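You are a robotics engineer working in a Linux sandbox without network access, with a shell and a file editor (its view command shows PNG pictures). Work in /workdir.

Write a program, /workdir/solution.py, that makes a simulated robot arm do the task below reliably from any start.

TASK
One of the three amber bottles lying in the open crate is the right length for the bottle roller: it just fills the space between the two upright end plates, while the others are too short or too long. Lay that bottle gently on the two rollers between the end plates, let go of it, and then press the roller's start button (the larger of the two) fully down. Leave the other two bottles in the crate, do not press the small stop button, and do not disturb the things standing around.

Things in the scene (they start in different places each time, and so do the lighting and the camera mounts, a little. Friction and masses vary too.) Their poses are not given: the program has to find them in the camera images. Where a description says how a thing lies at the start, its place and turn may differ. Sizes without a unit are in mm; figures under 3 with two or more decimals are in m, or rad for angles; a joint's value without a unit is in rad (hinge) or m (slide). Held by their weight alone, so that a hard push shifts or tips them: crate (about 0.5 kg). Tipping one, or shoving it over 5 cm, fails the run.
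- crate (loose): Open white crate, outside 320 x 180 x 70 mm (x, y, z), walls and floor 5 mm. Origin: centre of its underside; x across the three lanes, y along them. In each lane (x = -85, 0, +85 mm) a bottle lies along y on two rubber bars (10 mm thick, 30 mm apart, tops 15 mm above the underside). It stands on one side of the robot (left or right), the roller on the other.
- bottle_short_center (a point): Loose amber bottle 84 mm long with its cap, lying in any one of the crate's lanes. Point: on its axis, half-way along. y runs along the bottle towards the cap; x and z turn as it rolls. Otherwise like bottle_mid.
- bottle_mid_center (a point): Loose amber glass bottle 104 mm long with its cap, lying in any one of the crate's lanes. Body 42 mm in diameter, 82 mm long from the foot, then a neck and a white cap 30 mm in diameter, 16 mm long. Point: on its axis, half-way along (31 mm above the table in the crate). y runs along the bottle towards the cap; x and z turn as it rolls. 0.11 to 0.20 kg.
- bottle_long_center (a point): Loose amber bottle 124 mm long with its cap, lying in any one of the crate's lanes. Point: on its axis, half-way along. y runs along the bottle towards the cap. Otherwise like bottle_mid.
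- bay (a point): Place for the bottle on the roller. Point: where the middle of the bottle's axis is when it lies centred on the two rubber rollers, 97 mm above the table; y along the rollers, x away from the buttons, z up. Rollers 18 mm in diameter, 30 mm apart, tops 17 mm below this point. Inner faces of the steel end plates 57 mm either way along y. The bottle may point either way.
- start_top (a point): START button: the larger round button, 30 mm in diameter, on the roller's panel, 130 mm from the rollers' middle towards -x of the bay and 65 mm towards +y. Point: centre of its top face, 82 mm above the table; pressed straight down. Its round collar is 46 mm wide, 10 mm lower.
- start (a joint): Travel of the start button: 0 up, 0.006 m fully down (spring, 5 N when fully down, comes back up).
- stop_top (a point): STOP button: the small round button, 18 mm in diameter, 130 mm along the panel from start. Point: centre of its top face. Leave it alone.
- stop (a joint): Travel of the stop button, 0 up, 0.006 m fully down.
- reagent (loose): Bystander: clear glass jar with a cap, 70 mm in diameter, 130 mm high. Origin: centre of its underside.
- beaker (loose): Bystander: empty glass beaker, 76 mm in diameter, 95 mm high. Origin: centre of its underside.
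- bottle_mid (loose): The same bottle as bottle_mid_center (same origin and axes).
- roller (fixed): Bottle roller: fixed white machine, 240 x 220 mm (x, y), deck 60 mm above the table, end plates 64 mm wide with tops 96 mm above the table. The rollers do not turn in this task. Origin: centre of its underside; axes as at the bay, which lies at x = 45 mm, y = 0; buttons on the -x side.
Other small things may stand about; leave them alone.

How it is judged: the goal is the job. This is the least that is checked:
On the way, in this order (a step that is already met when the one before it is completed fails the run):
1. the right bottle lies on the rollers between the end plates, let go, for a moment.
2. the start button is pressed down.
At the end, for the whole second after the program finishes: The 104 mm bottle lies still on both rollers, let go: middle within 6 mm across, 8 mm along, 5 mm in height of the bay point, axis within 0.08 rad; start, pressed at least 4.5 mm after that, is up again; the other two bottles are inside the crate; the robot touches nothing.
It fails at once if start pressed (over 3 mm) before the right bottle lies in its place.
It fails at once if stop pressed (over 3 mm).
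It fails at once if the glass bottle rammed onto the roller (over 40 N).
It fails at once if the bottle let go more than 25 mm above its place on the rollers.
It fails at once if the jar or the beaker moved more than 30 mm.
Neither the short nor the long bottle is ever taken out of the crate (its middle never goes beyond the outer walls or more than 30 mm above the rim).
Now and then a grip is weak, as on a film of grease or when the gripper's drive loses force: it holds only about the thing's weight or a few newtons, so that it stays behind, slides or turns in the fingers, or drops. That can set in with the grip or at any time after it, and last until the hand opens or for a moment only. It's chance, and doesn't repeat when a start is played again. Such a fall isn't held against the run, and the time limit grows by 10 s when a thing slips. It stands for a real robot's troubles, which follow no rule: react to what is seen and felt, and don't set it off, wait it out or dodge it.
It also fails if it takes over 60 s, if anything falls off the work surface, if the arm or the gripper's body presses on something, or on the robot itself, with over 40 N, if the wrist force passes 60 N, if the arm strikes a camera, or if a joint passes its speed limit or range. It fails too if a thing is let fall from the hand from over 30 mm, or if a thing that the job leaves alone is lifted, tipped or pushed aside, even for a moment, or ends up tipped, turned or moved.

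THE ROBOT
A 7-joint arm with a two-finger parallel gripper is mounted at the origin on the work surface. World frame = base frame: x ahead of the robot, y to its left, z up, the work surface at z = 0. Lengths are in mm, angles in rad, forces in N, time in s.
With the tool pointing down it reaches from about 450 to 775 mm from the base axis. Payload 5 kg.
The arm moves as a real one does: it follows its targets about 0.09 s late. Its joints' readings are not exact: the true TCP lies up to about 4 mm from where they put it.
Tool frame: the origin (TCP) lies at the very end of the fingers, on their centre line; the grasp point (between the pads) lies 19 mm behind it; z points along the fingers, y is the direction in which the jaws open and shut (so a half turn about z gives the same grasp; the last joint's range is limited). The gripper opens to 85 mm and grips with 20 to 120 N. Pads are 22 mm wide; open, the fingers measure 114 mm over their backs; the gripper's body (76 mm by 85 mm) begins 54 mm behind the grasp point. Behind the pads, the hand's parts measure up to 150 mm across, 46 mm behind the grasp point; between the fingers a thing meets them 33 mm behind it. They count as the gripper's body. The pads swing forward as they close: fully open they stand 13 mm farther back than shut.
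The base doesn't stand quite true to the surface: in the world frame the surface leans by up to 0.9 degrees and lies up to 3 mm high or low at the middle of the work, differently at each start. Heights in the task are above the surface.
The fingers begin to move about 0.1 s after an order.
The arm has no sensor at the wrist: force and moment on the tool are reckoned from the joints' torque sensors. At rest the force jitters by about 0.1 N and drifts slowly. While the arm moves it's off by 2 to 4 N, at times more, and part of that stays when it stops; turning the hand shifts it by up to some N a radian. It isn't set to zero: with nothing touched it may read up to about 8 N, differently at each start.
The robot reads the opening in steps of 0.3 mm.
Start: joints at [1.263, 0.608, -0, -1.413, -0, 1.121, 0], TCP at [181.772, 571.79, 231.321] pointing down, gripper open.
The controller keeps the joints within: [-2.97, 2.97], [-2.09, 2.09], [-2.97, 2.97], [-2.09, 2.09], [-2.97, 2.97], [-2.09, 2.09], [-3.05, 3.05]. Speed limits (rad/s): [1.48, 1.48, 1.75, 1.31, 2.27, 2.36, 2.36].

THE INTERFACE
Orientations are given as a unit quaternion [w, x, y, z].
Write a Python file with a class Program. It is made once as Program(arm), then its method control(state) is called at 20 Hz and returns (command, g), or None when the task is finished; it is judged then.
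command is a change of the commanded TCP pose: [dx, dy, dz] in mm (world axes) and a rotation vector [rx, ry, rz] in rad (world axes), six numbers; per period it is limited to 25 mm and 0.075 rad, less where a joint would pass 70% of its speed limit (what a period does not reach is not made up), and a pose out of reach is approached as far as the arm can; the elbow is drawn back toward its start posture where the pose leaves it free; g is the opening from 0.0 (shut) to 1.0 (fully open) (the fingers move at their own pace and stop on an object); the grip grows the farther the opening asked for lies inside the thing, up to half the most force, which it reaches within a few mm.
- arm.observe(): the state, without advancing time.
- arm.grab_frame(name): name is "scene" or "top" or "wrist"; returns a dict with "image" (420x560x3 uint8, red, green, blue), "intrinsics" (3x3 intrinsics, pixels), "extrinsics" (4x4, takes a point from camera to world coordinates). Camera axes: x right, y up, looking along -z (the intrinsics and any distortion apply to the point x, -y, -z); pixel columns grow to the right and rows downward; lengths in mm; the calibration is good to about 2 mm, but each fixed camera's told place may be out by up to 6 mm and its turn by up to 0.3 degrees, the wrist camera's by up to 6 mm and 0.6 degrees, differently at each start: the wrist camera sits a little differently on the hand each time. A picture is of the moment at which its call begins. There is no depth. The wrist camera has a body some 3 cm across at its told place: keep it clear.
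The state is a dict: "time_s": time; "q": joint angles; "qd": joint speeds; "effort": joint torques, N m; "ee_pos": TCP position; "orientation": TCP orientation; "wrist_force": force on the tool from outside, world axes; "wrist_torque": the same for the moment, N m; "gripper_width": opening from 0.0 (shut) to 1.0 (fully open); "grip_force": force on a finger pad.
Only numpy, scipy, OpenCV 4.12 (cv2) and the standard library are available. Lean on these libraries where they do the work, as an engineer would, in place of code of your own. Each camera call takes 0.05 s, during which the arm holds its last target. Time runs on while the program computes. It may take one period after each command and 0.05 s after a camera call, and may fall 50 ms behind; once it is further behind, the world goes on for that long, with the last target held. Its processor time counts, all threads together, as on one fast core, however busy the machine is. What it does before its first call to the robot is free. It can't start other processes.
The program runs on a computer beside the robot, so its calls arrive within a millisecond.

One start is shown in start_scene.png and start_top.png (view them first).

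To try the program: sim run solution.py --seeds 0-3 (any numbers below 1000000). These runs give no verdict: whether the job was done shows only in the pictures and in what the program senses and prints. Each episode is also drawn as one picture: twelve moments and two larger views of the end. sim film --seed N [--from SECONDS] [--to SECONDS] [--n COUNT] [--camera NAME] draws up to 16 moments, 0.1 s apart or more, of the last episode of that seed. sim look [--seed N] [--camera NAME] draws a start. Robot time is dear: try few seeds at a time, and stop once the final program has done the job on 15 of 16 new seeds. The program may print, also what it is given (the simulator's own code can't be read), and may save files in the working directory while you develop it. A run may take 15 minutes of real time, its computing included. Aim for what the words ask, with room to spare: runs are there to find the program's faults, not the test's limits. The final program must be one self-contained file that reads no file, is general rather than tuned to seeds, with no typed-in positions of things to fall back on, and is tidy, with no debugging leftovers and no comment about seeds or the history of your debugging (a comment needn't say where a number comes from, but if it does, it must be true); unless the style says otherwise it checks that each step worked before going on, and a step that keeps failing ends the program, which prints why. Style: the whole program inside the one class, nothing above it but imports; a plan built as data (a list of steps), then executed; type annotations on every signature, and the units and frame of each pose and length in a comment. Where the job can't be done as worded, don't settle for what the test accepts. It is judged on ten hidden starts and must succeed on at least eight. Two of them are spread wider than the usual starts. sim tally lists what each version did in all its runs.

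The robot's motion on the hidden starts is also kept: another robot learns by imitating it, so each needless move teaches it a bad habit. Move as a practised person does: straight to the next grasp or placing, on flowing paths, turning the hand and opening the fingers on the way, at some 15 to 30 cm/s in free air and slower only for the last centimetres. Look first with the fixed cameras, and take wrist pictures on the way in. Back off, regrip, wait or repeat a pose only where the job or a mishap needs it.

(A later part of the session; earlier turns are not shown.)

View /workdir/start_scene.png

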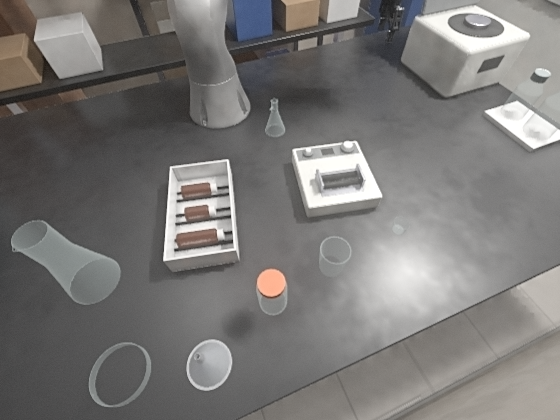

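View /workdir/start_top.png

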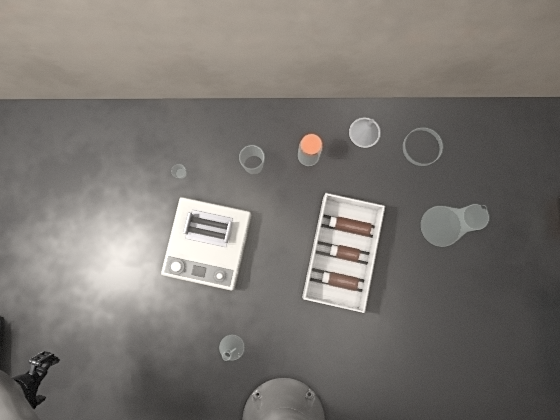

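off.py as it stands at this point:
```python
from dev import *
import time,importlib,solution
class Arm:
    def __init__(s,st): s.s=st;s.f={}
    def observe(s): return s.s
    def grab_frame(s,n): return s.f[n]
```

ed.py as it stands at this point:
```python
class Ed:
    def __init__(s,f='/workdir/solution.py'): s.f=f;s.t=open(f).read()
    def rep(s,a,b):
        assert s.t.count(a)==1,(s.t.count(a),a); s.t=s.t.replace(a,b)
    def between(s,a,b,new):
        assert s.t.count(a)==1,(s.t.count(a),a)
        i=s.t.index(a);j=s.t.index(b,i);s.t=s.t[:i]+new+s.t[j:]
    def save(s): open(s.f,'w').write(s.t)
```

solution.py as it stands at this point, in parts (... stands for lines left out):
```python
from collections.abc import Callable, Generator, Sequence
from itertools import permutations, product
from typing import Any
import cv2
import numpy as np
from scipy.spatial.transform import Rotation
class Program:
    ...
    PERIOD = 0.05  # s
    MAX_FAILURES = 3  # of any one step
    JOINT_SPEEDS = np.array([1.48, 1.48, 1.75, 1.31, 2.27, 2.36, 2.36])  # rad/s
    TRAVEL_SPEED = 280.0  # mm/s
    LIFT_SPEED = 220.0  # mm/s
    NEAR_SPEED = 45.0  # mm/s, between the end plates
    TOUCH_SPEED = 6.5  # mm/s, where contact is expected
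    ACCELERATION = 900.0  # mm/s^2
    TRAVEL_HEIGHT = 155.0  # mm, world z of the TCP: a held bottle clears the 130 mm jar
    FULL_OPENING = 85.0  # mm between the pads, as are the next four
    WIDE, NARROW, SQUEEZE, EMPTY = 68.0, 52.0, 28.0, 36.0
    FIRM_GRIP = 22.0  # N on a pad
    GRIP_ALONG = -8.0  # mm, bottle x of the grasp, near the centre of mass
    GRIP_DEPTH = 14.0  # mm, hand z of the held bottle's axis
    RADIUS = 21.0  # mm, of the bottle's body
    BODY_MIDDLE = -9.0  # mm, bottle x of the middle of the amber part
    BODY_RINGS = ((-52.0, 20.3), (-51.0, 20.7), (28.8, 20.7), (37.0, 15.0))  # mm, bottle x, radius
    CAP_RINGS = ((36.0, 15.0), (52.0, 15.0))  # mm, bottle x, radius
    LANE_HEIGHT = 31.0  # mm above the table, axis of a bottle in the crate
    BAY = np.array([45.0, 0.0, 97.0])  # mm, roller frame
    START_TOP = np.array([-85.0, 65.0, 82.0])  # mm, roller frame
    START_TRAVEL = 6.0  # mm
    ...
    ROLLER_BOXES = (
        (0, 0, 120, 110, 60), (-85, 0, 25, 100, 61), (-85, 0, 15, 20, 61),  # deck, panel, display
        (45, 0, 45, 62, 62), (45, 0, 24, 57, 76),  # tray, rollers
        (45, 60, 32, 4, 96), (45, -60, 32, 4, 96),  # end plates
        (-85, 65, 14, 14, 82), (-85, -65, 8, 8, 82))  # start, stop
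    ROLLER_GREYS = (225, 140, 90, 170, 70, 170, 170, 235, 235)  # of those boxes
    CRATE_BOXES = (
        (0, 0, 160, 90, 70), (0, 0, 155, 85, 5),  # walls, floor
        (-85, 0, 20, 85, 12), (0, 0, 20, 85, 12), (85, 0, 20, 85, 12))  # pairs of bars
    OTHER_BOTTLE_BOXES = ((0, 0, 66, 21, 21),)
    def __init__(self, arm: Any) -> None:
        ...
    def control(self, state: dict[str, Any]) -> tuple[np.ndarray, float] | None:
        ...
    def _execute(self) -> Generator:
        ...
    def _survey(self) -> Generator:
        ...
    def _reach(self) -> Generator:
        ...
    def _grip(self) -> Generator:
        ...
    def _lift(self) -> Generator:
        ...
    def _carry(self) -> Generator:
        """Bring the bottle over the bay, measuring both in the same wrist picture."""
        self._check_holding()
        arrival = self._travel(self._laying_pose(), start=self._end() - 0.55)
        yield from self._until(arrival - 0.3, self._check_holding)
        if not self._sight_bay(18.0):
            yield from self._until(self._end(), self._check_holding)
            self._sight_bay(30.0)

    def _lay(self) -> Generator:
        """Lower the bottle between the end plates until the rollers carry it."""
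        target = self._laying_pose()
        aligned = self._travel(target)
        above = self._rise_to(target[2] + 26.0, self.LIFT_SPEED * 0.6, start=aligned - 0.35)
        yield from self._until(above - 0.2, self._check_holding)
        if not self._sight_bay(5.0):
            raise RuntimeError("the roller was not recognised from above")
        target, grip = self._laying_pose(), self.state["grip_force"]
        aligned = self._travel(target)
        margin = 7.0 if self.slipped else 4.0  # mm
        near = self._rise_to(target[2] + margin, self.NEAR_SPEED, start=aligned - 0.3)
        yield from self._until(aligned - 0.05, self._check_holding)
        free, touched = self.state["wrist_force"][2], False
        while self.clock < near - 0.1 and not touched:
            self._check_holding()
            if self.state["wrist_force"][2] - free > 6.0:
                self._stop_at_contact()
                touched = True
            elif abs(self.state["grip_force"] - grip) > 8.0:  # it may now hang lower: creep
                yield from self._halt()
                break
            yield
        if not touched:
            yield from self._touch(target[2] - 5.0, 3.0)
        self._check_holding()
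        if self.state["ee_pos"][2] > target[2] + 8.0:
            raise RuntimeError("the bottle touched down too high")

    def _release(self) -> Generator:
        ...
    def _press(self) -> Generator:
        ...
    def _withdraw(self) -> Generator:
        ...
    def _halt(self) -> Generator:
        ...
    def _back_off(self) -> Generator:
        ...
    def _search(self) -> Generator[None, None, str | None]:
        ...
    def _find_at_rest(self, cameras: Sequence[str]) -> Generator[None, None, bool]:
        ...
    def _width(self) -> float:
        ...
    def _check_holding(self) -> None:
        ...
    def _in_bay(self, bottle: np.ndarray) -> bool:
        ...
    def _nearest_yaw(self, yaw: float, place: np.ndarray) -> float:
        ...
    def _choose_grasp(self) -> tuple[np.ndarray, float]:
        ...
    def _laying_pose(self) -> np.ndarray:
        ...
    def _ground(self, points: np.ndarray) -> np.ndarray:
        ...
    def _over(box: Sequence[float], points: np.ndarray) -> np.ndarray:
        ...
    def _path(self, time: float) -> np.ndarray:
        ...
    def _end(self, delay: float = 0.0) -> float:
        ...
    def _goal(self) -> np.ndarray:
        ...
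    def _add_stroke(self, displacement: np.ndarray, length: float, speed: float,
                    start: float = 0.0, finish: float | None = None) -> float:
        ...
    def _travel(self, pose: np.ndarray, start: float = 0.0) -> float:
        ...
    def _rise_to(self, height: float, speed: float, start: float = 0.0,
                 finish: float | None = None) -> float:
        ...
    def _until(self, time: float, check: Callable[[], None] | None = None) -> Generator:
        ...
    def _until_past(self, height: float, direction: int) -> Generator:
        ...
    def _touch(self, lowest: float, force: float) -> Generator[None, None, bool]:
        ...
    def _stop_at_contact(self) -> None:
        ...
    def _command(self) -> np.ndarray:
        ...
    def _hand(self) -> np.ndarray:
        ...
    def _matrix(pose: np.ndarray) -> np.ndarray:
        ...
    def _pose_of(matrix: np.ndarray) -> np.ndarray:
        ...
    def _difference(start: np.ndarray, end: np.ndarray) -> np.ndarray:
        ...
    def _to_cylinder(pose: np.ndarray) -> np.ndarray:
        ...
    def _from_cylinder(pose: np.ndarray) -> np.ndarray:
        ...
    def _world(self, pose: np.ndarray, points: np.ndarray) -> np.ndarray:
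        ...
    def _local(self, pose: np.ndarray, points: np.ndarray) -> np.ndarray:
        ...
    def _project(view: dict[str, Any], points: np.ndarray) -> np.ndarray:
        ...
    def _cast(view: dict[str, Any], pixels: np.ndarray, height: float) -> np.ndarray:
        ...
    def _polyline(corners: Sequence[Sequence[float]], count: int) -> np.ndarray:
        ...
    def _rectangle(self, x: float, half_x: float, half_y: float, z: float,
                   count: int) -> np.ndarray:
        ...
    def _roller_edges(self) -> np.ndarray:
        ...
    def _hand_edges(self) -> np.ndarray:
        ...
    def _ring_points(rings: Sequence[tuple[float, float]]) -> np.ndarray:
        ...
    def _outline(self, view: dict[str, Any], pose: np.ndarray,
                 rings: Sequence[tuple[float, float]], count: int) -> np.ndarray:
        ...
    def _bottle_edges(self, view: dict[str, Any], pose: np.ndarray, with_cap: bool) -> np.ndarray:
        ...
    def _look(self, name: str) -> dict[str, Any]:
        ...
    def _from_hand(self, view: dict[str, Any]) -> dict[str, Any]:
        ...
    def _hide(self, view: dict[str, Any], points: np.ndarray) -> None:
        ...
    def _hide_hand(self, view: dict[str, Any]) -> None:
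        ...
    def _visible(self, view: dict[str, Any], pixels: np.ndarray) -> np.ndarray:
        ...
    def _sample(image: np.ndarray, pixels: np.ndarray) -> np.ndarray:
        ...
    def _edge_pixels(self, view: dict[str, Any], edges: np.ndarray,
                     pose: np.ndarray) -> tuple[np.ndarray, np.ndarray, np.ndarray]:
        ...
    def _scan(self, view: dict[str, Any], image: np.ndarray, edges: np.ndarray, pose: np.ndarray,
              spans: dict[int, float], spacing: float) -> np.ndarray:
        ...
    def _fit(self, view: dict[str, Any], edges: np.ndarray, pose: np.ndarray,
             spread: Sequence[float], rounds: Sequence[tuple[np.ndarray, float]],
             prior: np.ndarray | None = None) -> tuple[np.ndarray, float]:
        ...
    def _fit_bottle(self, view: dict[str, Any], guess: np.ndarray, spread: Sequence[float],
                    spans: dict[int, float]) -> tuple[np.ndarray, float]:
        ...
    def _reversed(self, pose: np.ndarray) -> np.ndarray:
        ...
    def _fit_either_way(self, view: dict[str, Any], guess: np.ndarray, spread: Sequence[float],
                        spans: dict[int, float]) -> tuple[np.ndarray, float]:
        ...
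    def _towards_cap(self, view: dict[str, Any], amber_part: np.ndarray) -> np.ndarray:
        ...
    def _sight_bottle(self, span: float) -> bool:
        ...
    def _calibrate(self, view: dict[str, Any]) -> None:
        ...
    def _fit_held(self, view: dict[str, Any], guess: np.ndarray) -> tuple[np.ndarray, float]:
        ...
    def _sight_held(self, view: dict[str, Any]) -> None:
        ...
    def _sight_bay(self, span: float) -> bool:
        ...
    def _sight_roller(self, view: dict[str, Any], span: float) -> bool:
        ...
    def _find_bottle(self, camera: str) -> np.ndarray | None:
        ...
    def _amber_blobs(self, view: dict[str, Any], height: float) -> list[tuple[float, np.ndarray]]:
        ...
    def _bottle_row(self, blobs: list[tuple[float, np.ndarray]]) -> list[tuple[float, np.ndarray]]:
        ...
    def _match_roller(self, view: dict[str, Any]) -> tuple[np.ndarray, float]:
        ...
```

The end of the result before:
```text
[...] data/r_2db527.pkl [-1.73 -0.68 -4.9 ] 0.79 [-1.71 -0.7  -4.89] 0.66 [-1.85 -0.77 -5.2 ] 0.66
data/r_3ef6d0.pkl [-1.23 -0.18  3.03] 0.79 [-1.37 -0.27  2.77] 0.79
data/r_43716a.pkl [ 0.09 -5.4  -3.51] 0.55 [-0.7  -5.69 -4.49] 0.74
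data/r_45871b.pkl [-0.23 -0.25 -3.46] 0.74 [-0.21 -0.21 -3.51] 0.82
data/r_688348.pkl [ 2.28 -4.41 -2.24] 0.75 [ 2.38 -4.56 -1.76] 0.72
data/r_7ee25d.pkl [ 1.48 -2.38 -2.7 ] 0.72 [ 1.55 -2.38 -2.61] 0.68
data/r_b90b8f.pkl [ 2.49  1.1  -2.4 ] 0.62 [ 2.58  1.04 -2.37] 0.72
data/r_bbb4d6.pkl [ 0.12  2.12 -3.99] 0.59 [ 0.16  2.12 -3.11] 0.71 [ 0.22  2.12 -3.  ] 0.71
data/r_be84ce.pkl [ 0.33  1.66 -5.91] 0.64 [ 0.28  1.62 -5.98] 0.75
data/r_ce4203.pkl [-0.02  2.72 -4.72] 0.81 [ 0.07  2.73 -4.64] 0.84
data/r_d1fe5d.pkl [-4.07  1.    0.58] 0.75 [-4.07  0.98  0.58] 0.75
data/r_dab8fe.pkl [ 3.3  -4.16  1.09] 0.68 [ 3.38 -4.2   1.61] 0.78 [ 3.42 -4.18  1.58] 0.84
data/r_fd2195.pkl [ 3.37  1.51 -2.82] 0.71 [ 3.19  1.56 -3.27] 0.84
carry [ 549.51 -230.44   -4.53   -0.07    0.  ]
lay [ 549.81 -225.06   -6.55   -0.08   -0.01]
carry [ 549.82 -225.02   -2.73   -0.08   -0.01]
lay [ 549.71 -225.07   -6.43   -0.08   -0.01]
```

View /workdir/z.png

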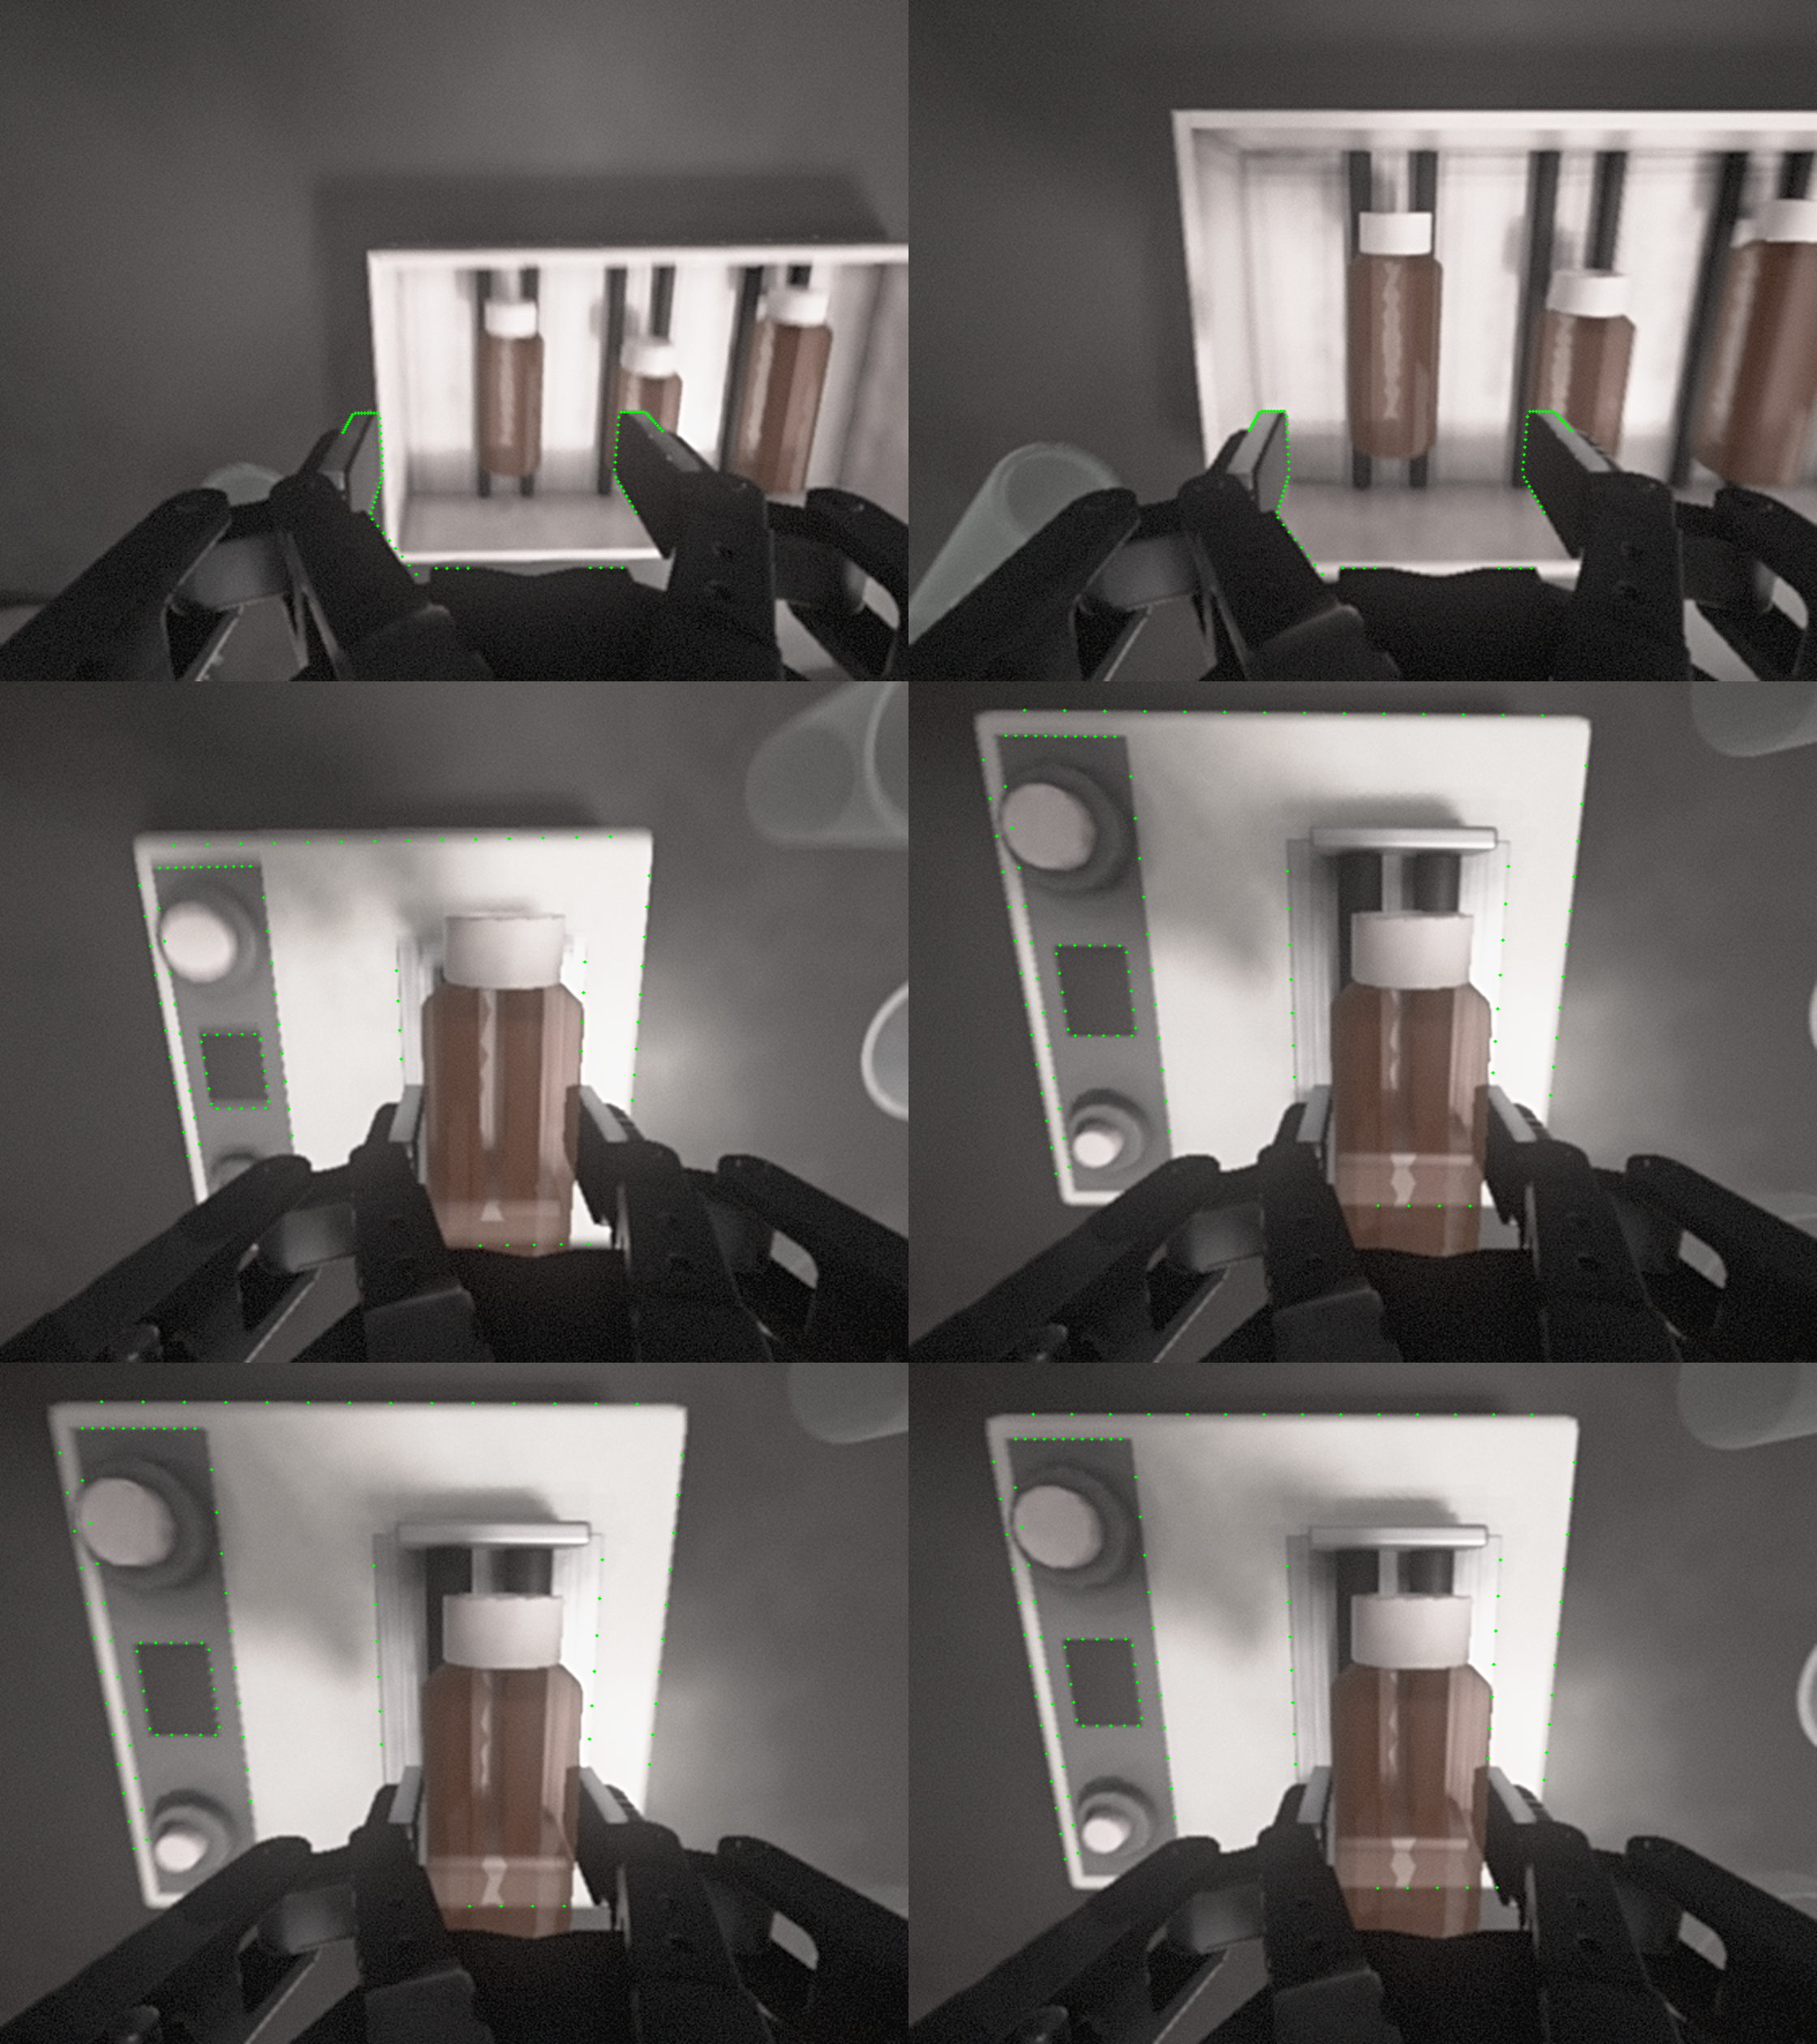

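```bash
cd /workdir; cat > t6.py <<'E'
from off import *
import glob
for fn in sorted(glob.glob('data/r_*.pkl')):
    log,pics=pickle.load(open(fn,'rb'));a=Arm(pics[0][3]);a.f={'top':pics[0][2]};p=solution.Program(a);list(p._survey())
    T=np.array([l[0]['time_s'] for l in log]);P=np.array([l[0]['ee_pos'] for l in log])
    def vel(s):
        i=np.searchsorted(T,s['time_s']-.02)-1;return (s['ee_pos']-P[i])/(s['time_s']-T[i])
    def use(k): a.s=p.state=k[3];a.f={'wrist':k[2]}
    for k in pics[1:3]: use(k);p._calibrate(p._look('wrist'))
    p._calibrate=lambda v:None;B=[]
    for k in pics[1:3]: use(k);p._sight_bottle(18);B.append((p.bottle,vel(k[3])))
    use(pics[3]);g=p._pose_of(np.linalg.inv(p._hand())@p._matrix(p.bottle));h=p._fit_held(p._look('wrist'),g*[1,0,1,1,1])[0]
    dv=(B[0][1]-B[1][1])[:2];tau=(B[0][0]-B[1][0])[:2]@dv/(dv@dv)
    R_=[]
    for k in pics[4:]:
        if k[0] in('carry','lay') and k[1]=='wrist': use(k);p.held=h;R_.append((p._sight_roller(p._look('wrist'),18),p.roller,vel(k[3])))
    R_=R_[-2:] if fn!='data/r_43716a.pkl' else R_[:2]
    t2=np.nan
    if len(R_)==2: dv2=(R_[0][2]-R_[1][2])[:2];t2=(R_[0][1]-R_[1][1])[:2]@dv2/(dv2@dv2)
    print(fn,B[0][1].round(),B[1][1].round(),'tau',round(tau*1e3,1),'roller tau',round(t2*1e3,1),'z err',round(h[2]-g[2],1),'z tau',round((h[2]-g[2])/-B[1][1][2]*1e3,1),'grey',pics[1][2]['image'].mean().round())
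E
python3 t6.py
```

```text
data/r_00beb4.pkl [  41. -256. -110.] [   0.    0. -219.] tau 16.0 roller tau nan z err 3.4 z tau 15.3 grey 89.0
data/r_0a1feb.pkl [ -53. -291. -110.] [  -0.   -2. -216.] tau -3.9 roller tau 2.0 z err 2.0 z tau 9.1 grey 106.0
data/r_21dbd1.pkl [  86. -240. -110.] [  -1.   -2. -216.] tau 6.7 roller tau 2.7 z err 2.4 z tau 11.1 grey 95.0
data/r_2db527.pkl [-131. -216. -110.] [  -1.   -1. -216.] tau -0.4 roller tau 2.0 z err 1.1 z tau 5.2 grey 88.0
data/r_3ef6d0.pkl [ 108. -270. -110.] [   1.   -4. -216.] tau -3.7 roller tau 0.2 z err 1.1 z tau 5.0 grey 103.0
data/r_43716a.pkl [  56. -236. -110.] [  -1.   -2. -216.] tau 21.4 roller tau 19.8 z err 2.6 z tau 12.1 grey 90.0
data/r_45871b.pkl [ -11. -293. -110.] [   0.   -2. -216.] tau 0.3 roller tau 2.1 z err 1.2 z tau 5.4 grey 105.0
data/r_688348.pkl [ -47. -274. -110.] [  -0.    1. -216.] tau -1.6 roller tau 1.3 z err 1.3 z tau 6.0 grey 105.0
data/r_7ee25d.pkl [  85. -252. -110.] [   1.   -3. -216.] tau 3.0 roller tau -6.2 z err 1.5 z tau 7.0 grey 97.0
data/r_b90b8f.pkl [ -62. -251. -110.] [  -1.   -1. -217.] tau 0.4 roller tau -1.1 z err 2.6 z tau 11.9 grey 110.0
data/r_bbb4d6.pkl [-121. -211. -110.] [  -2.   -1. -216.] tau 2.8 roller tau 7.1 z err 2.5 z tau 11.7 grey 102.0
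data/r_be84ce.pkl [  59. -242. -110.] [  -0.   -2. -216.] tau -0.9 roller tau -0.3 z err 2.2 z tau 10.3 grey 112.0
data/r_ce4203.pkl [ -93. -260. -110.] [  -2.   -0. -217.] tau 1.0 roller tau 1.7 z err 1.5 z tau 6.7 grey 100.0
data/r_d1fe5d.pkl [-134. -219. -110.] [   0.   -0. -218.] tau -0.3 roller tau -9.0 z err 2.0 z tau 9.2 grey 97.0
data/r_dab8fe.pkl [  56. -268. -110.] [  -1.   -1. -217.] tau -0.3 roller tau 21.6 z err 1.8 z tau 8.4 grey 102.0
data/r_fd2195.pkl [  92. -266. -110.] [   0.   -0. -216.] tau -1.4 roller tau -0.9 z err 2.4 z tau 11.1 grey 105.0
```

```bash
cd /workdir; python3 - <<'E'
from ed import Ed
e=Ed()
e.rep("yield from self._until(arrival - 0.3, self._check_holding)","yield from self._until(arrival - 0.25, self._check_holding)")
e.rep("target[2] + 26.0","target[2] + 32.0")
e.rep("self._until(above - 0.2, self._check_holding)","self._until(above - 0.12, self._check_holding)")
e.rep("self._sight_bay(5.0)","self._sight_bay(8.0)")
e.rep("7.0 if self.slipped else 4.0","7.0 if self.slipped else 4.5")
e.save()
E
awk 'length>100{print FILENAME": "FNR}' solution.py; cat solution.py
```

```text
solution.py: 386
solution.py: 439
solution.py: 775
solution.py: 878
solution.py: 885
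from collections.abc import Callable, Generator, Sequence
from itertools import permutations, product
from typing import Any

import cv2
import numpy as np
from scipy.spatial.transform import Rotation


class Program:
    """Lay the 104 mm bottle on the bottle roller, then press the start button.

    Lengths are in mm, angles in rad, forces in N and times in s.
    A pose is [x, y, z, yaw, pitch], in the world frame unless said otherwise; a positive
    pitch raises the thing's own x axis. The things' own frames all have z up:
      hand:   origin at the TCP, x towards the wrist camera, the jaws move along y;
      bottle: origin in its middle, x along its axis towards the cap;
      crate, roller: origin under the centre, axes as in the task description.
    A step of the plan is a generator that yields once a control period, and raises
    RuntimeError when its check fails.
    """

    PERIOD = 0.05  # s
    MAX_FAILURES = 3  # of any one step
    JOINT_SPEEDS = np.array([1.48, 1.48, 1.75, 1.31, 2.27, 2.36, 2.36])  # rad/s

    TRAVEL_SPEED = 280.0  # mm/s
    LIFT_SPEED = 220.0  # mm/s
    NEAR_SPEED = 45.0  # mm/s, between the end plates
    TOUCH_SPEED = 6.5  # mm/s, where contact is expected
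    ACCELERATION = 900.0  # mm/s^2
    TRAVEL_HEIGHT = 155.0  # mm, world z of the TCP: a held bottle clears the 130 mm jar

    FULL_OPENING = 85.0  # mm between the pads, as are the next four
    WIDE, NARROW, SQUEEZE, EMPTY = 68.0, 52.0, 28.0, 36.0
    FIRM_GRIP = 22.0  # N on a pad
    GRIP_ALONG = -8.0  # mm, bottle x of the grasp, near the centre of mass
    GRIP_DEPTH = 14.0  # mm, hand z of the held bottle's axis

    RADIUS = 21.0  # mm, of the bottle's body
    BODY_MIDDLE = -9.0  # mm, bottle x of the middle of the amber part
    BODY_RINGS = ((-52.0, 20.3), (-51.0, 20.7), (28.8, 20.7), (37.0, 15.0))  # mm, bottle x, radius
    CAP_RINGS = ((36.0, 15.0), (52.0, 15.0))  # mm, bottle x, radius
    LANE_HEIGHT = 31.0  # mm above the table, axis of a bottle in the crate
    BAY = np.array([45.0, 0.0, 97.0])  # mm, roller frame
    START_TOP = np.array([-85.0, 65.0, 82.0])  # mm, roller frame
    START_TRAVEL = 6.0  # mm

    # Shapes seen from above: (x, y, half size x, half size y, top z), mm, in the thing's own
    # frame. Later boxes cover earlier ones.
    ROLLER_BOXES = (
        (0, 0, 120, 110, 60), (-85, 0, 25, 100, 61), (-85, 0, 15, 20, 61),  # deck, panel, display
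        (45, 0, 45, 62, 62), (45, 0, 24, 57, 76),  # tray, rollers
        (45, 60, 32, 4, 96), (45, -60, 32, 4, 96),  # end plates
        (-85, 65, 14, 14, 82), (-85, -65, 8, 8, 82))  # start, stop
    ROLLER_GREYS = (225, 140, 90, 170, 70, 170, 170, 235, 235)  # of those boxes
    CRATE_BOXES = (
        (0, 0, 160, 90, 70), (0, 0, 155, 85, 5),  # walls, floor
        (-85, 0, 20, 85, 12), (0, 0, 20, 85, 12), (85, 0, 20, 85, 12))  # pairs of bars
    OTHER_BOTTLE_BOXES = ((0, 0, 66, 21, 21),)

    def __init__(self, arm: Any) -> None:
        cv2.setNumThreads(1)
        self.arm = arm
        # After a failure the step's remedy runs. The plan then goes on at the step that the
        # remedy names, or else at "resume".
        self.plan: list[dict[str, Any]] = [
            dict(name="survey", run=self._survey, remedy=self._halt, resume="survey"),
            dict(name="reach", run=self._reach, remedy=self._search, resume="reach"),
            dict(name="grip", run=self._grip, remedy=self._search, resume="reach"),
            dict(name="lift", run=self._lift, remedy=self._search, resume="reach"),
            dict(name="carry", run=self._carry, remedy=self._search, resume="reach"),
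            dict(name="lay", run=self._lay, remedy=self._back_off, resume="carry"),
            dict(name="release", run=self._release, remedy=self._search, resume="reach"),
            dict(name="press", run=self._press, remedy=self._back_off, resume="press"),
            dict(name="withdraw", run=self._withdraw, remedy=self._halt, resume="withdraw"),
        ]
        self.runner = self._execute()
        self.roller_edges = self._roller_edges()
        self.hand_edges = self._hand_edges()

        self.roller = np.zeros(5)  # pose, world
        self.crate = np.zeros(5)  # pose, world
        self.bottle = np.zeros(5)  # pose where it last lay, world
        self.others: list[np.ndarray] = []  # poses of the two wrong bottles, world
        self.registered = False  # whether the wrist camera has corrected the survey
        self.held = np.zeros(5)  # pose of the gripped bottle, hand frame
        self.slipped = False  # whether it has moved in the fingers since they closed
        self.mount = np.eye(4)  # told hand frame -> true hand frame, for the wrist camera, mm
        self.hand_pictures: list[np.ndarray] = []  # grey wrist pictures at the WIDE opening

        self.state = arm.observe()
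        self.opening = self.FULL_OPENING  # mm
        self.sent = self._hand()  # commanded hand -> world, mm
        self.steps: list[tuple[float, np.ndarray]] = []  # latest commands, with their times
        self.clock = 0.0  # s along the planned path
        self.pace = 1.0  # s of the path per s
        # The path is a sum of overlapping strokes (start, duration, ramp, displacement) about
        # self.origin, in world cylinder coordinates [radius, azimuth, z, yaw, pitch].
        self.origin = self._to_cylinder(self._pose_of(self.sent))
        self.strokes: list[tuple[float, float, float, np.ndarray]] = []

    def control(self, state: dict[str, Any]) -> tuple[np.ndarray, float] | None:
        self.state = state
        try:
            next(self.runner)
        except StopIteration:
            return None
        return self._command(), self.opening / self.FULL_OPENING

    def _execute(self) -> Generator:
        names = [step["name"] for step in self.plan]
        failures = dict.fromkeys(names, 0)
        index = 0
        while index < len(self.plan):
            step = self.plan[index]
            try:
                yield from step["run"]()
                index += 1
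            except RuntimeError as problem:
                print(f"{self.state['time_s']:.1f} s: {step['name']} failed: {problem}")
                failures[step["name"]] += 1
                try:
                    if failures[step["name"]] > self.MAX_FAILURES:
                        raise RuntimeError(f"{step['name']} keeps failing") from problem
                    resume = yield from step["remedy"]()
                except RuntimeError as reason:
                    print(f"giving up: {reason}")
                    yield from self._halt()
                    return
                index = names.index(resume or step["resume"])
        print(f"{self.state['time_s']:.1f} s: the bottle lies on the rollers and start was pressed")

    # ------------------------------------------------------------------ steps

    def _survey(self) -> Generator:
        """Find the roller, the crate and the three bottles with a fixed camera."""
        for camera in ("top", "scene"):
            view = self._look(camera)
            grey = view["grey"]
            roller, match = self._match_roller(view)
            row = self._bottle_row(self._amber_blobs(view, self.LANE_HEIGHT))
            if match < 0.55 or not row:
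                continue
            self.roller, _ = self._fit(view, self.roller_edges, roller, [8, 8, 0.3, 0.06, 0.001],
                                       [(grey, 3.0), (grey, 1.5)])
            crate = np.r_[row[1][1][:2], 0.0, row[1][1][3] + np.pi / 2, 0.0]
            rim = self._rectangle(0, 160, 90, 70, 16)  # mm, crate frame
            crate = self._scan(view, grey, rim, crate, {0: 24.0, 1: 24.0}, 2.0)
            self.crate, _ = self._fit(view, rim, crate, [3, 3, 0.3, 0.03, 0.001], [(grey, 2.0)])
            short, middle, long = (row[i][1] for i in np.argsort([length for length, _ in row]))
            self.others, self.bottle = [short, long], self._towards_cap(view, middle)
            return
        yield
        raise RuntimeError("the roller, the crate and three bottles were not all seen")

    def _reach(self) -> Generator:
        """Swing over the bottle and down around it, steering by wrist pictures on the way."""
        self.opening = self.WIDE
        grasp, here = self._choose_grasp()[0], self._goal()
        if here[2] > self.TRAVEL_HEIGHT:
            arrival = self._travel(grasp)
            self._rise_to(self.TRAVEL_HEIGHT, self.LIFT_SPEED / 2, finish=arrival - 0.1)
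        elif np.linalg.norm((grasp - here)[:2]) > 25.0:
            clear = self._rise_to(self.TRAVEL_HEIGHT, self.LIFT_SPEED) - 0.4
            arrival = self._travel(grasp, start=clear)
        else:
            arrival = self._travel(grasp)
        yield from self._until(arrival - 0.4)
        if not self._sight_bottle(18.0):
            yield from self._until(self._end())
            if not self._sight_bottle(30.0):
                raise RuntimeError("the bottle is not where it was expected")
        grasp, self.opening = self._choose_grasp()
        self._rise_to(grasp[2], self.LIFT_SPEED, start=self._travel(grasp) - 0.4)
        yield
        yield from self._until_past(grasp[2] + 95.0, -1)
        before = self.bottle
        if self._sight_bottle(8.0):
            if np.linalg.norm((self.bottle - before)[:2]) > 10.0:
                raise RuntimeError("the bottle is still moving")
            grasp, self.opening = self._choose_grasp()
            self._travel(grasp)
            self._rise_to(grasp[2], self.NEAR_SPEED)
        free = self.state["wrist_force"]
        while self.clock < self._end() - 0.1:
            if np.linalg.norm(self.state["wrist_force"] - free) > 15.0:
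                self._stop_at_contact()
                raise RuntimeError("the fingers met something on the way down")
            yield

    def _grip(self) -> Generator:
        """Close on the bottle and note how it sits in the hand."""
        self.opening = self.SQUEEZE
        deadline = self.clock + 0.8
        while self.state["grip_force"] < self.FIRM_GRIP and self.clock < deadline:
            yield
        yield
        if self.state["grip_force"] < self.FIRM_GRIP or not self.EMPTY < self._width() < 47.0:
            raise RuntimeError("no firm grip on the bottle's body")
        guess = self._pose_of(np.linalg.inv(self._hand()) @ self._matrix(self.bottle))
        guess[[1, 3]] = 0.0, np.pi * round(guess[3] / np.pi)  # the jaws centre and align it
        pose, match = self._fit_held(self._look("wrist"), guess)
        self.held, self.slipped = pose if match > 0.5 else guess, False

    def _lift(self) -> Generator:
        """Start lifting; if the grip gives way, put the bottle back while it is over its place."""
        gripped, floor = self.held, self.state["ee_pos"][2]  # hand frame; mm, world z
        end = self._rise_to(self.TRAVEL_HEIGHT, self.LIFT_SPEED)
        while (self.state["ee_pos"][2] < floor + 22.0 and self.clock < end
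               and self.state["grip_force"] > self.FIRM_GRIP):
            yield
        if self.state["grip_force"] > self.FIRM_GRIP:
            self._sight_held(self._look("wrist"))
            slip = self.held - gripped
            if np.linalg.norm(slip[:3]) < 4.0 and abs(slip[4]) < 0.1:
                return
        yield from self._halt()
        self._check_holding()
        self._sight_held(self._look("wrist"))
        slip = self.held - gripped
        resting = floor - slip[2] + 45.0 * abs(np.sin(slip[4]))  # mm, world z of the TCP
        if self._goal()[2] > resting + 5.0:
            near = self._rise_to(resting + 4.0, self.LIFT_SPEED / 2)
            yield from self._until(near - 0.1, self._check_holding)
            yield from self._touch(resting - 2.0, 3.5)
        raise RuntimeError("the grip gave way, so the bottle was put back")

    def _carry(self) -> Generator:
        """Bring the bottle over the bay, measuring both in the same wrist picture."""
        self._check_holding()
        arrival = self._travel(self._laying_pose(), start=self._end() - 0.55)
        yield from self._until(arrival - 0.25, self._check_holding)
        if not self._sight_bay(18.0):
            yield from self._until(self._end(), self._check_holding)
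            self._sight_bay(30.0)

    def _lay(self) -> Generator:
        """Lower the bottle between the end plates until the rollers carry it."""
        target = self._laying_pose()
        aligned = self._travel(target)
        above = self._rise_to(target[2] + 32.0, self.LIFT_SPEED * 0.6, start=aligned - 0.35)
        yield from self._until(above - 0.12, self._check_holding)
        if not self._sight_bay(8.0):
            raise RuntimeError("the roller was not recognised from above")
        target, grip = self._laying_pose(), self.state["grip_force"]
        aligned = self._travel(target)
        margin = 7.0 if self.slipped else 4.5  # mm
        near = self._rise_to(target[2] + margin, self.NEAR_SPEED, start=aligned - 0.3)
        yield from self._until(aligned - 0.05, self._check_holding)
        free, touched = self.state["wrist_force"][2], False
        while self.clock < near - 0.1 and not touched:
            self._check_holding()
            if self.state["wrist_force"][2] - free > 6.0:
                self._stop_at_contact()
                touched = True
            elif abs(self.state["grip_force"] - grip) > 8.0:  # it may now hang lower: creep
                yield from self._halt()
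                break
            yield
        if not touched:
            yield from self._touch(target[2] - 5.0, 3.0)
        self._check_holding()
        if self.state["ee_pos"][2] > target[2] + 8.0:
            raise RuntimeError("the bottle touched down too high")

    def _release(self) -> Generator:
        """Let go, rise, and check on the way that the bottle lies in the bay."""
        bay = self._world(self.roller, self.BAY)
        self.bottle = np.r_[bay, self._goal()[3] + self.held[3], 0.0]
        self.opening = 60.0  # mm
        deadline = self.clock + 1.0
        while self._width() < 48.0:
            if self.clock > deadline:
                raise RuntimeError("the fingers did not open")
            yield
        self._rise_to(bay[2] + 48.0, self.LIFT_SPEED)
        yield from self._until_past(bay[2] + 5.0, 1)
        seen, match = self._fit_bottle(self._look("wrist"), self.bottle,
                                       [6, 6, 8, 0.1, 0.15], {0: 8.0, 1: 8.0, 2: 8.0})
        if match < 0.5 or not self._in_bay(seen):
            raise RuntimeError("the bottle does not lie in the bay")

    def _press(self) -> Generator:
        """Arch over to the start button, shutting the fingers, and push it to its stop."""
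        top = self._world(self.roller, self.START_TOP)
        arrival = self._travel(np.r_[top, self._goal()[3], 0.0], start=self._end() - 0.25)
        yield from self._until_past(top[2] + 40.0, 1)  # the fingertips are above the bottle
< truncated lines 294-691 >
...s: np.ndarray) -> np.ndarray:
        rows, columns = view["hidden"].shape
        u, v = np.round(pixels).astype(int).T
        inside = (u > 3) & (u < columns - 4) & (v > 3) & (v < rows - 4)
        return inside & (view["hidden"][v.clip(0, rows - 1), u.clip(0, columns - 1)] == 0)

    @staticmethod
    def _sample(image: np.ndarray, pixels: np.ndarray) -> np.ndarray:
        return cv2.remap(image, pixels.astype(np.float32), None, cv2.INTER_LINEAR,
                         borderMode=cv2.BORDER_REPLICATE)

    def _edge_pixels(self, view: dict[str, Any], edges: np.ndarray,
                     pose: np.ndarray) -> tuple[np.ndarray, np.ndarray, np.ndarray]:
        """The visible edge points (mm, own frame), their pixels and normals to the bright side."""
        pixels = self._project(view, self._world(pose, edges))
        along = pixels[:, 1] - pixels[:, 0]
        normals = along[:, ::-1] * [1, -1] / (np.linalg.norm(along, axis=1, keepdims=True) + 1e-9)
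        visible = self._visible(view, pixels[:, 0])
        return edges[visible, 0], pixels[visible, 0], normals[visible]

    def _scan(self, view: dict[str, Any], image: np.ndarray, edges: np.ndarray, pose: np.ndarray,
              spans: dict[int, float], spacing: float) -> np.ndarray:
        """The pose that meets most edges, on a grid of spacing mm reaching spans[i] either way
        along the pose's entry i."""
        points, _, normals = self._edge_pixels(view, edges[::2], pose)
        if len(points) < 5:
            return pose
        axes = []
        for entry in range(5):
            step = spacing * (1.0, 1.0, 1.5, 0.05, 0.1)[entry]
            count = round(spans.get(entry, 0.0) / step)
            axes.append(step * np.arange(-count, count + 1))
        poses = pose + np.stack(np.meshgrid(*axes), -1).reshape(-1, 5)
        placed = points @ self._matrix(poses)[:, :3, :3].transpose(0, 2, 1) + poses[:, None, :3]
        pixels = self._project(view, placed)
        contrast = (self._sample(image, pixels + spacing * 1.3 * normals)
                    - self._sample(image, pixels - spacing * 1.3 * normals))
        return poses[np.argmax(np.tanh(contrast / 25.0).sum(1))]

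    def _fit(self, view: dict[str, Any], edges: np.ndarray, pose: np.ndarray,
             spread: Sequence[float], rounds: Sequence[tuple[np.ndarray, float]],
             prior: np.ndarray | None = None) -> tuple[np.ndarray, float]:
        """Pull an edge model onto the picture. Each round names a channel and how many pixels to
        search; spread is how far (mm, rad) the pose may be expected to lie from the prior.
        Returns the pose and the share of the visible edge that was found."""
        prior = pose if prior is None else prior
        spread, match = np.array(spread, float), 0.0
        for image, reach in rounds:
            points, pixels, normals = self._edge_pixels(view, edges, pose)
            if len(points) < 0.3 * len(edges):
                return pose, 0.0
            offsets = np.arange(-reach - 1.0, reach + 1.01, 0.5)
            profile = self._sample(image, pixels[:, None] + offsets[:, None] * normals[:, None])
            slope = profile[:, 2:] - profile[:, :-2]
            if slope.ndim == 3:
                slope = np.linalg.norm(slope, axis=2) / 1.7
            peak = slope[:, 1:-1].argmax(1)
            before, best, after = (slope[np.arange(len(peak)), peak + k] for k in range(3))
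            found = (best > 2.5) & (best >= np.maximum(before, after))
            curve = np.minimum(before - 2 * best + after, -1e-6)
            shift = np.where(found, offsets[peak + 2] + 0.25 * (before - after) / curve, 0.0)

            # Linear in the pose within a round; the unknowns are scaled by the spread.
            moved = [self._project(view, self._world(pose + nudge, points))
                     for nudge in np.diag(spread * 0.01)]
            effect = np.einsum("knd,nd->nk", np.array(moved) - pixels, normals) / 0.01
            system = np.vstack([effect[found], np.eye(5)])
            wanted = np.r_[shift[found], (prior - pose) / spread]
            weights = np.ones(len(wanted))
            for _ in range(6):  # reweighted least squares, with Cauchy weights on the edge points
                change = np.linalg.lstsq(system * weights[:, None], wanted * weights)[0]
                misfit = (system @ change - wanted)[:-5]  # pixels
                weights[:-5] = 1.0 / np.hypot(1.0, misfit / (0.3 * reach))
            pose = pose + change * spread
            match = np.sum(np.abs(misfit) < max(1.0, 0.4 * reach)) / len(points)
        return pose, float(match)

    def _fit_bottle(self, view: dict[str, Any], guess: np.ndarray, spread: Sequence[float],
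                    spans: dict[int, float]) -> tuple[np.ndarray, float]:
        """The bottle's pose in the view's frame and the share of its outline that was found."""
        amber, colour = view["amber"], view["colour"]
        pose = self._scan(view, amber, self._bottle_edges(view, guess, False), guess, spans, 2.5)
        pose, amber_match = self._fit(view, self._bottle_edges(view, pose, False), pose, spread,
                                      [(amber, 8.0), (amber, 4.0)], guess)
        pose, match = self._fit(view, self._bottle_edges(view, pose, True), pose, spread,
                                [(colour, 2.5), (colour, 2.0)], guess)
        return pose, (match + amber_match) / 2 if amber_match > 0.35 else 0.0

    def _reversed(self, pose: np.ndarray) -> np.ndarray:
        """The pose of a bottle with its amber part in the same place and the cap at the other end."""
        middle = self._world(pose, np.array([2 * self.BODY_MIDDLE, 0.0, 0.0]))
        return np.r_[middle, pose[3] + np.pi, -pose[4]]

    def _fit_either_way(self, view: dict[str, Any], guess: np.ndarray, spread: Sequence[float],
                        spans: dict[int, float]) -> tuple[np.ndarray, float]:
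        """As _fit_bottle, for a bottle whose cap may be at either end."""
        ahead = self._fit_bottle(view, guess, spread, spans)
        behind = self._fit_bottle(view, self._reversed(guess), spread, spans)
        return behind if behind[1] > ahead[1] else ahead

    def _towards_cap(self, view: dict[str, Any], amber_part: np.ndarray) -> np.ndarray:
        """The bottle's pose (world) from that of its amber part: the cap is the brighter end."""
        pose = np.r_[self._world(amber_part, np.array([-self.BODY_MIDDLE, 0, 0])), amber_part[3:]]
        cap = np.array([[(x, y, 10.0) for x in (41, 44, 47) for y in (-9, -4, 0, 4, 9)]])  # mm
        options = [pose, self._reversed(pose)]
        light = [self._sample(view["grey"], self._project(view, self._world(option, cap))).mean()
                 for option in options]
        return options[int(np.argmax(light))]

    def _sight_bottle(self, span: float) -> bool:
        """Correct the lying bottle's pose by up to about span mm from a wrist picture."""
        view = self._look("wrist")
        self._calibrate(view)
        pose, match = self._fit_either_way(view, self.bottle, [span, span, span / 2, 0.1, 0.1],
                                           {0: span, 1: span})
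        if match < 0.55:
            return False
        if not self.registered:  # the fixed camera's error is shared by all that it surveyed
            middle = np.array([self.BODY_MIDDLE, 0.0, 0.0])
            error = self._world(pose, middle) - self._world(self.bottle, middle)  # mm, world
            for thing in (self.roller, self.crate, *self.others):
                thing[:3] += error
        self.bottle, self.registered = pose, True
        return True

    def _calibrate(self, view: dict[str, Any]) -> None:
        """Find how the wrist camera really sits from where it sees the hand. Averaging over
        pictures from different places keeps the hand's edges and fades the background's."""
        if abs(self._width() - self.WIDE) > 0.5:
            return
        self.hand_pictures.append(view["grey"])
        grey = np.mean(self.hand_pictures, axis=0)
        told = dict(view, camera=view["told"], hidden=np.zeros_like(view["hidden"]))
        pose = self._scan(told, grey, self.hand_edges, np.zeros(5), {0: 8.0, 1: 7.0, 2: 6.0}, 1.2)
        pose, match = self._fit(told, self.hand_edges, pose, [4, 4, 4, 0.006, 0.002],
                                [(grey, 3.0), (grey, 2.0)], np.zeros(5))
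        if match > 0.5 and np.abs(pose[:3]).max() < 9.0:
            self.mount = np.linalg.inv(self._matrix(pose))
            view["camera"] = view["hand"] @ self.mount @ view["told"]

    def _fit_held(self, view: dict[str, Any], guess: np.ndarray) -> tuple[np.ndarray, float]:
        """As _fit_bottle, for the bottle between the fingers; poses in the hand frame."""
        view = self._from_hand(view)
        near = self._fit_bottle(view, guess, [6, 1, 4, 0.01, 0.1], {0: 5.0})
        if near[1] > 0.75:
            return near
        far = self._fit_bottle(view, guess, [20, 1, 10, 0.01, 0.5], {0: 25.0, 2: 15.0, 4: 0.75})
        return far if far[1] > near[1] else near

    def _sight_held(self, view: dict[str, Any]) -> None:
        """Note from a wrist view whether the bottle has slid or turned in the fingers."""
        pose, match = self._fit_held(view, self.held)
        if (match < 0.5 or pose[2] < -4.0) and self.state["grip_force"] < 0.5:
            raise RuntimeError("the bottle is no longer between the fingers")
        noise = np.array([1.5, np.inf, 3.0, np.inf, 0.04])  # mm and rad, hand frame
        if match > 0.5 and np.any(np.abs(pose - self.held) > noise):
            self.held, self.slipped = pose, True

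    def _sight_bay(self, span: float) -> bool:
        """Update the held bottle's pose and, by up to about span mm, the roller's."""
        view = self._look("wrist")
        self._sight_held(view)
        shape = self._ring_points(self.BODY_RINGS + self.CAP_RINGS) * 1.08  # mm, bottle frame
        self._hide(self._from_hand(view), self._world(self.held, shape))
        return self._sight_roller(view, span)

    def _sight_roller(self, view: dict[str, Any], span: float) -> bool:
        """Correct the roller's pose by up to about span mm from a wrist view."""
        grey, level = view["grey"], self.roller * [1, 1, 1, 1, 0]
        pose = self._scan(view, grey, self.roller_edges, self.roller, {0: span, 1: span}, 2.0)
        pose, match = self._fit(view, self.roller_edges, pose, [10, 10, 5, 0.03, 0.01],
                                [(grey, 6.0), (grey, 3.0), (grey, 2.0)], level)
        if match > 0.5:
            self.roller = pose
        return match > 0.5

    def _find_bottle(self, camera: str) -> np.ndarray | None:
        """The right bottle's pose (world), if a camera sees it anywhere within reach."""
        view = self._look(camera)
        masked = dict(view, hidden=view["hidden"].copy())
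        for other in self.others:
            self._hide(masked, self._world(other, self._ring_points(((-54, 23), (54, 23)))))
        spread, spans = [8, 8, 2, 0.1, 0.02], {0: 8.0, 1: 8.0}
        if camera == "wrist":  # near enough to tell height and slope
            spread, spans = [10, 10, 15, 0.2, 0.3], {0: 8.0, 1: 8.0, 2: 15.0, 4: 0.5}
        best, best_match = None, 0.55
        for height in (25.0, 90.0):  # mm, world z of an axis on the table or on the roller
            for length, part in self._amber_blobs(masked, height):
                rest = self._ground(part[None, :3])[0] + self.RADIUS  # mm, world z
                if abs(rest - height) > 45.0 or not 55.0 < length < 120.0:
                    continue
                part[:3] = self._cast(view, self._project(view, part[None, :3]), rest)[0]
                pose, match = self._fit_either_way(view, self._towards_cap(view, part), spread, spans)
                apart = min(np.linalg.norm((pose - other)[:2]) for other in self.others)  # mm
                if match > best_match and apart > 30.0 and 380.0 < np.hypot(*pose[:2]) < 790.0:
                    best, best_match = pose, match
        return best

    def _amber_blobs(self, view: dict[str, Any], height: float) -> list[tuple[float, np.ndarray]]:
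        """Length (mm) and pose (world) of each bottle-like amber patch, taken to lie at a world z."""
        mask = ((view["amber"] > 16.0) & (view["hidden"] == 0)).astype(np.uint8)
        count, labels, stats, _ = cv2.connectedComponentsWithStats(mask)
        blobs = []
        for label in np.nonzero(stats[1:count, cv2.CC_STAT_AREA] > 80)[0] + 1:
            v, u = np.nonzero(labels == label)
            strong = view["amber"][v, u] > 0.5 * np.percentile(view["amber"][v, u], 80)
            points = self._cast(view, np.c_[u, v][strong], height)
            variances, directions = np.linalg.eigh(np.cov(points[:, :2].T))
            width, length = np.sqrt(12.0 * np.abs(variances))  # mm
            if 25.0 < width < 60.0 and 50.0 < length < 130.0 and length > 1.15 * width:
                yaw = np.arctan2(directions[1, 1], directions[0, 1])
                blobs.append((float(length), np.r_[points.mean(0), yaw, 0.0]))
        return blobs

    def _bottle_row(self, blobs: list[tuple[float, np.ndarray]]) -> list[tuple[float, np.ndarray]]:
        """Three blobs of different lengths that lie in neighbouring lanes, or none."""
        for row in permutations(blobs, 3):
            lengths = np.sort([length for length, _ in row])  # mm
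            beside = self._local(row[1][1], np.array([row[0][1][:3], row[2][1][:3]]))[:, :2]
            if (np.all(np.abs(beside - [[0, 85], [0, -85]]) < [55, 15])
                    and np.diff(lengths).min() > 8.0):
                return list(row)
        return []

    def _match_roller(self, view: dict[str, Any]) -> tuple[np.ndarray, float]:
        """The roller's rough pose (world) and its correlation with a map of the table."""
        cell, half = 5.0, 28  # mm; cells from the template's centre to its border
        x, y = np.meshgrid(np.arange(150, 950, cell), np.arange(-700, 700, cell), indexing="ij")
        deck = np.dstack([x, y, np.full_like(x, 60.0)])  # mm, world
        table = self._sample(view["grey"], self._project(view, deck))
        grid = np.dstack([*np.mgrid[-half:half + 1, -half:half + 1], np.zeros((2 * half + 1,) * 2)])
        best, best_match = np.zeros(5), -1.0
        for yaw in np.radians(np.arange(-180, 180, 5)):
            local = self._local(np.array([0, 0, 0, yaw, 0]), grid * cell)
            template = np.full(grid.shape[:2], 90, np.float32)
            for box, grey in zip(self.ROLLER_BOXES, self.ROLLER_GREYS):
                template[self._over(box, local)] = grey
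            scores = cv2.matchTemplate(table, template, cv2.TM_CCOEFF_NORMED)
            _, match, _, (column, row) = cv2.minMaxLoc(scores)
            if match > best_match:
                centre = row + half, column + half
                best, best_match = np.array([x[centre], y[centre], 0.0, yaw, 0.0]), match
        return best, best_match
```

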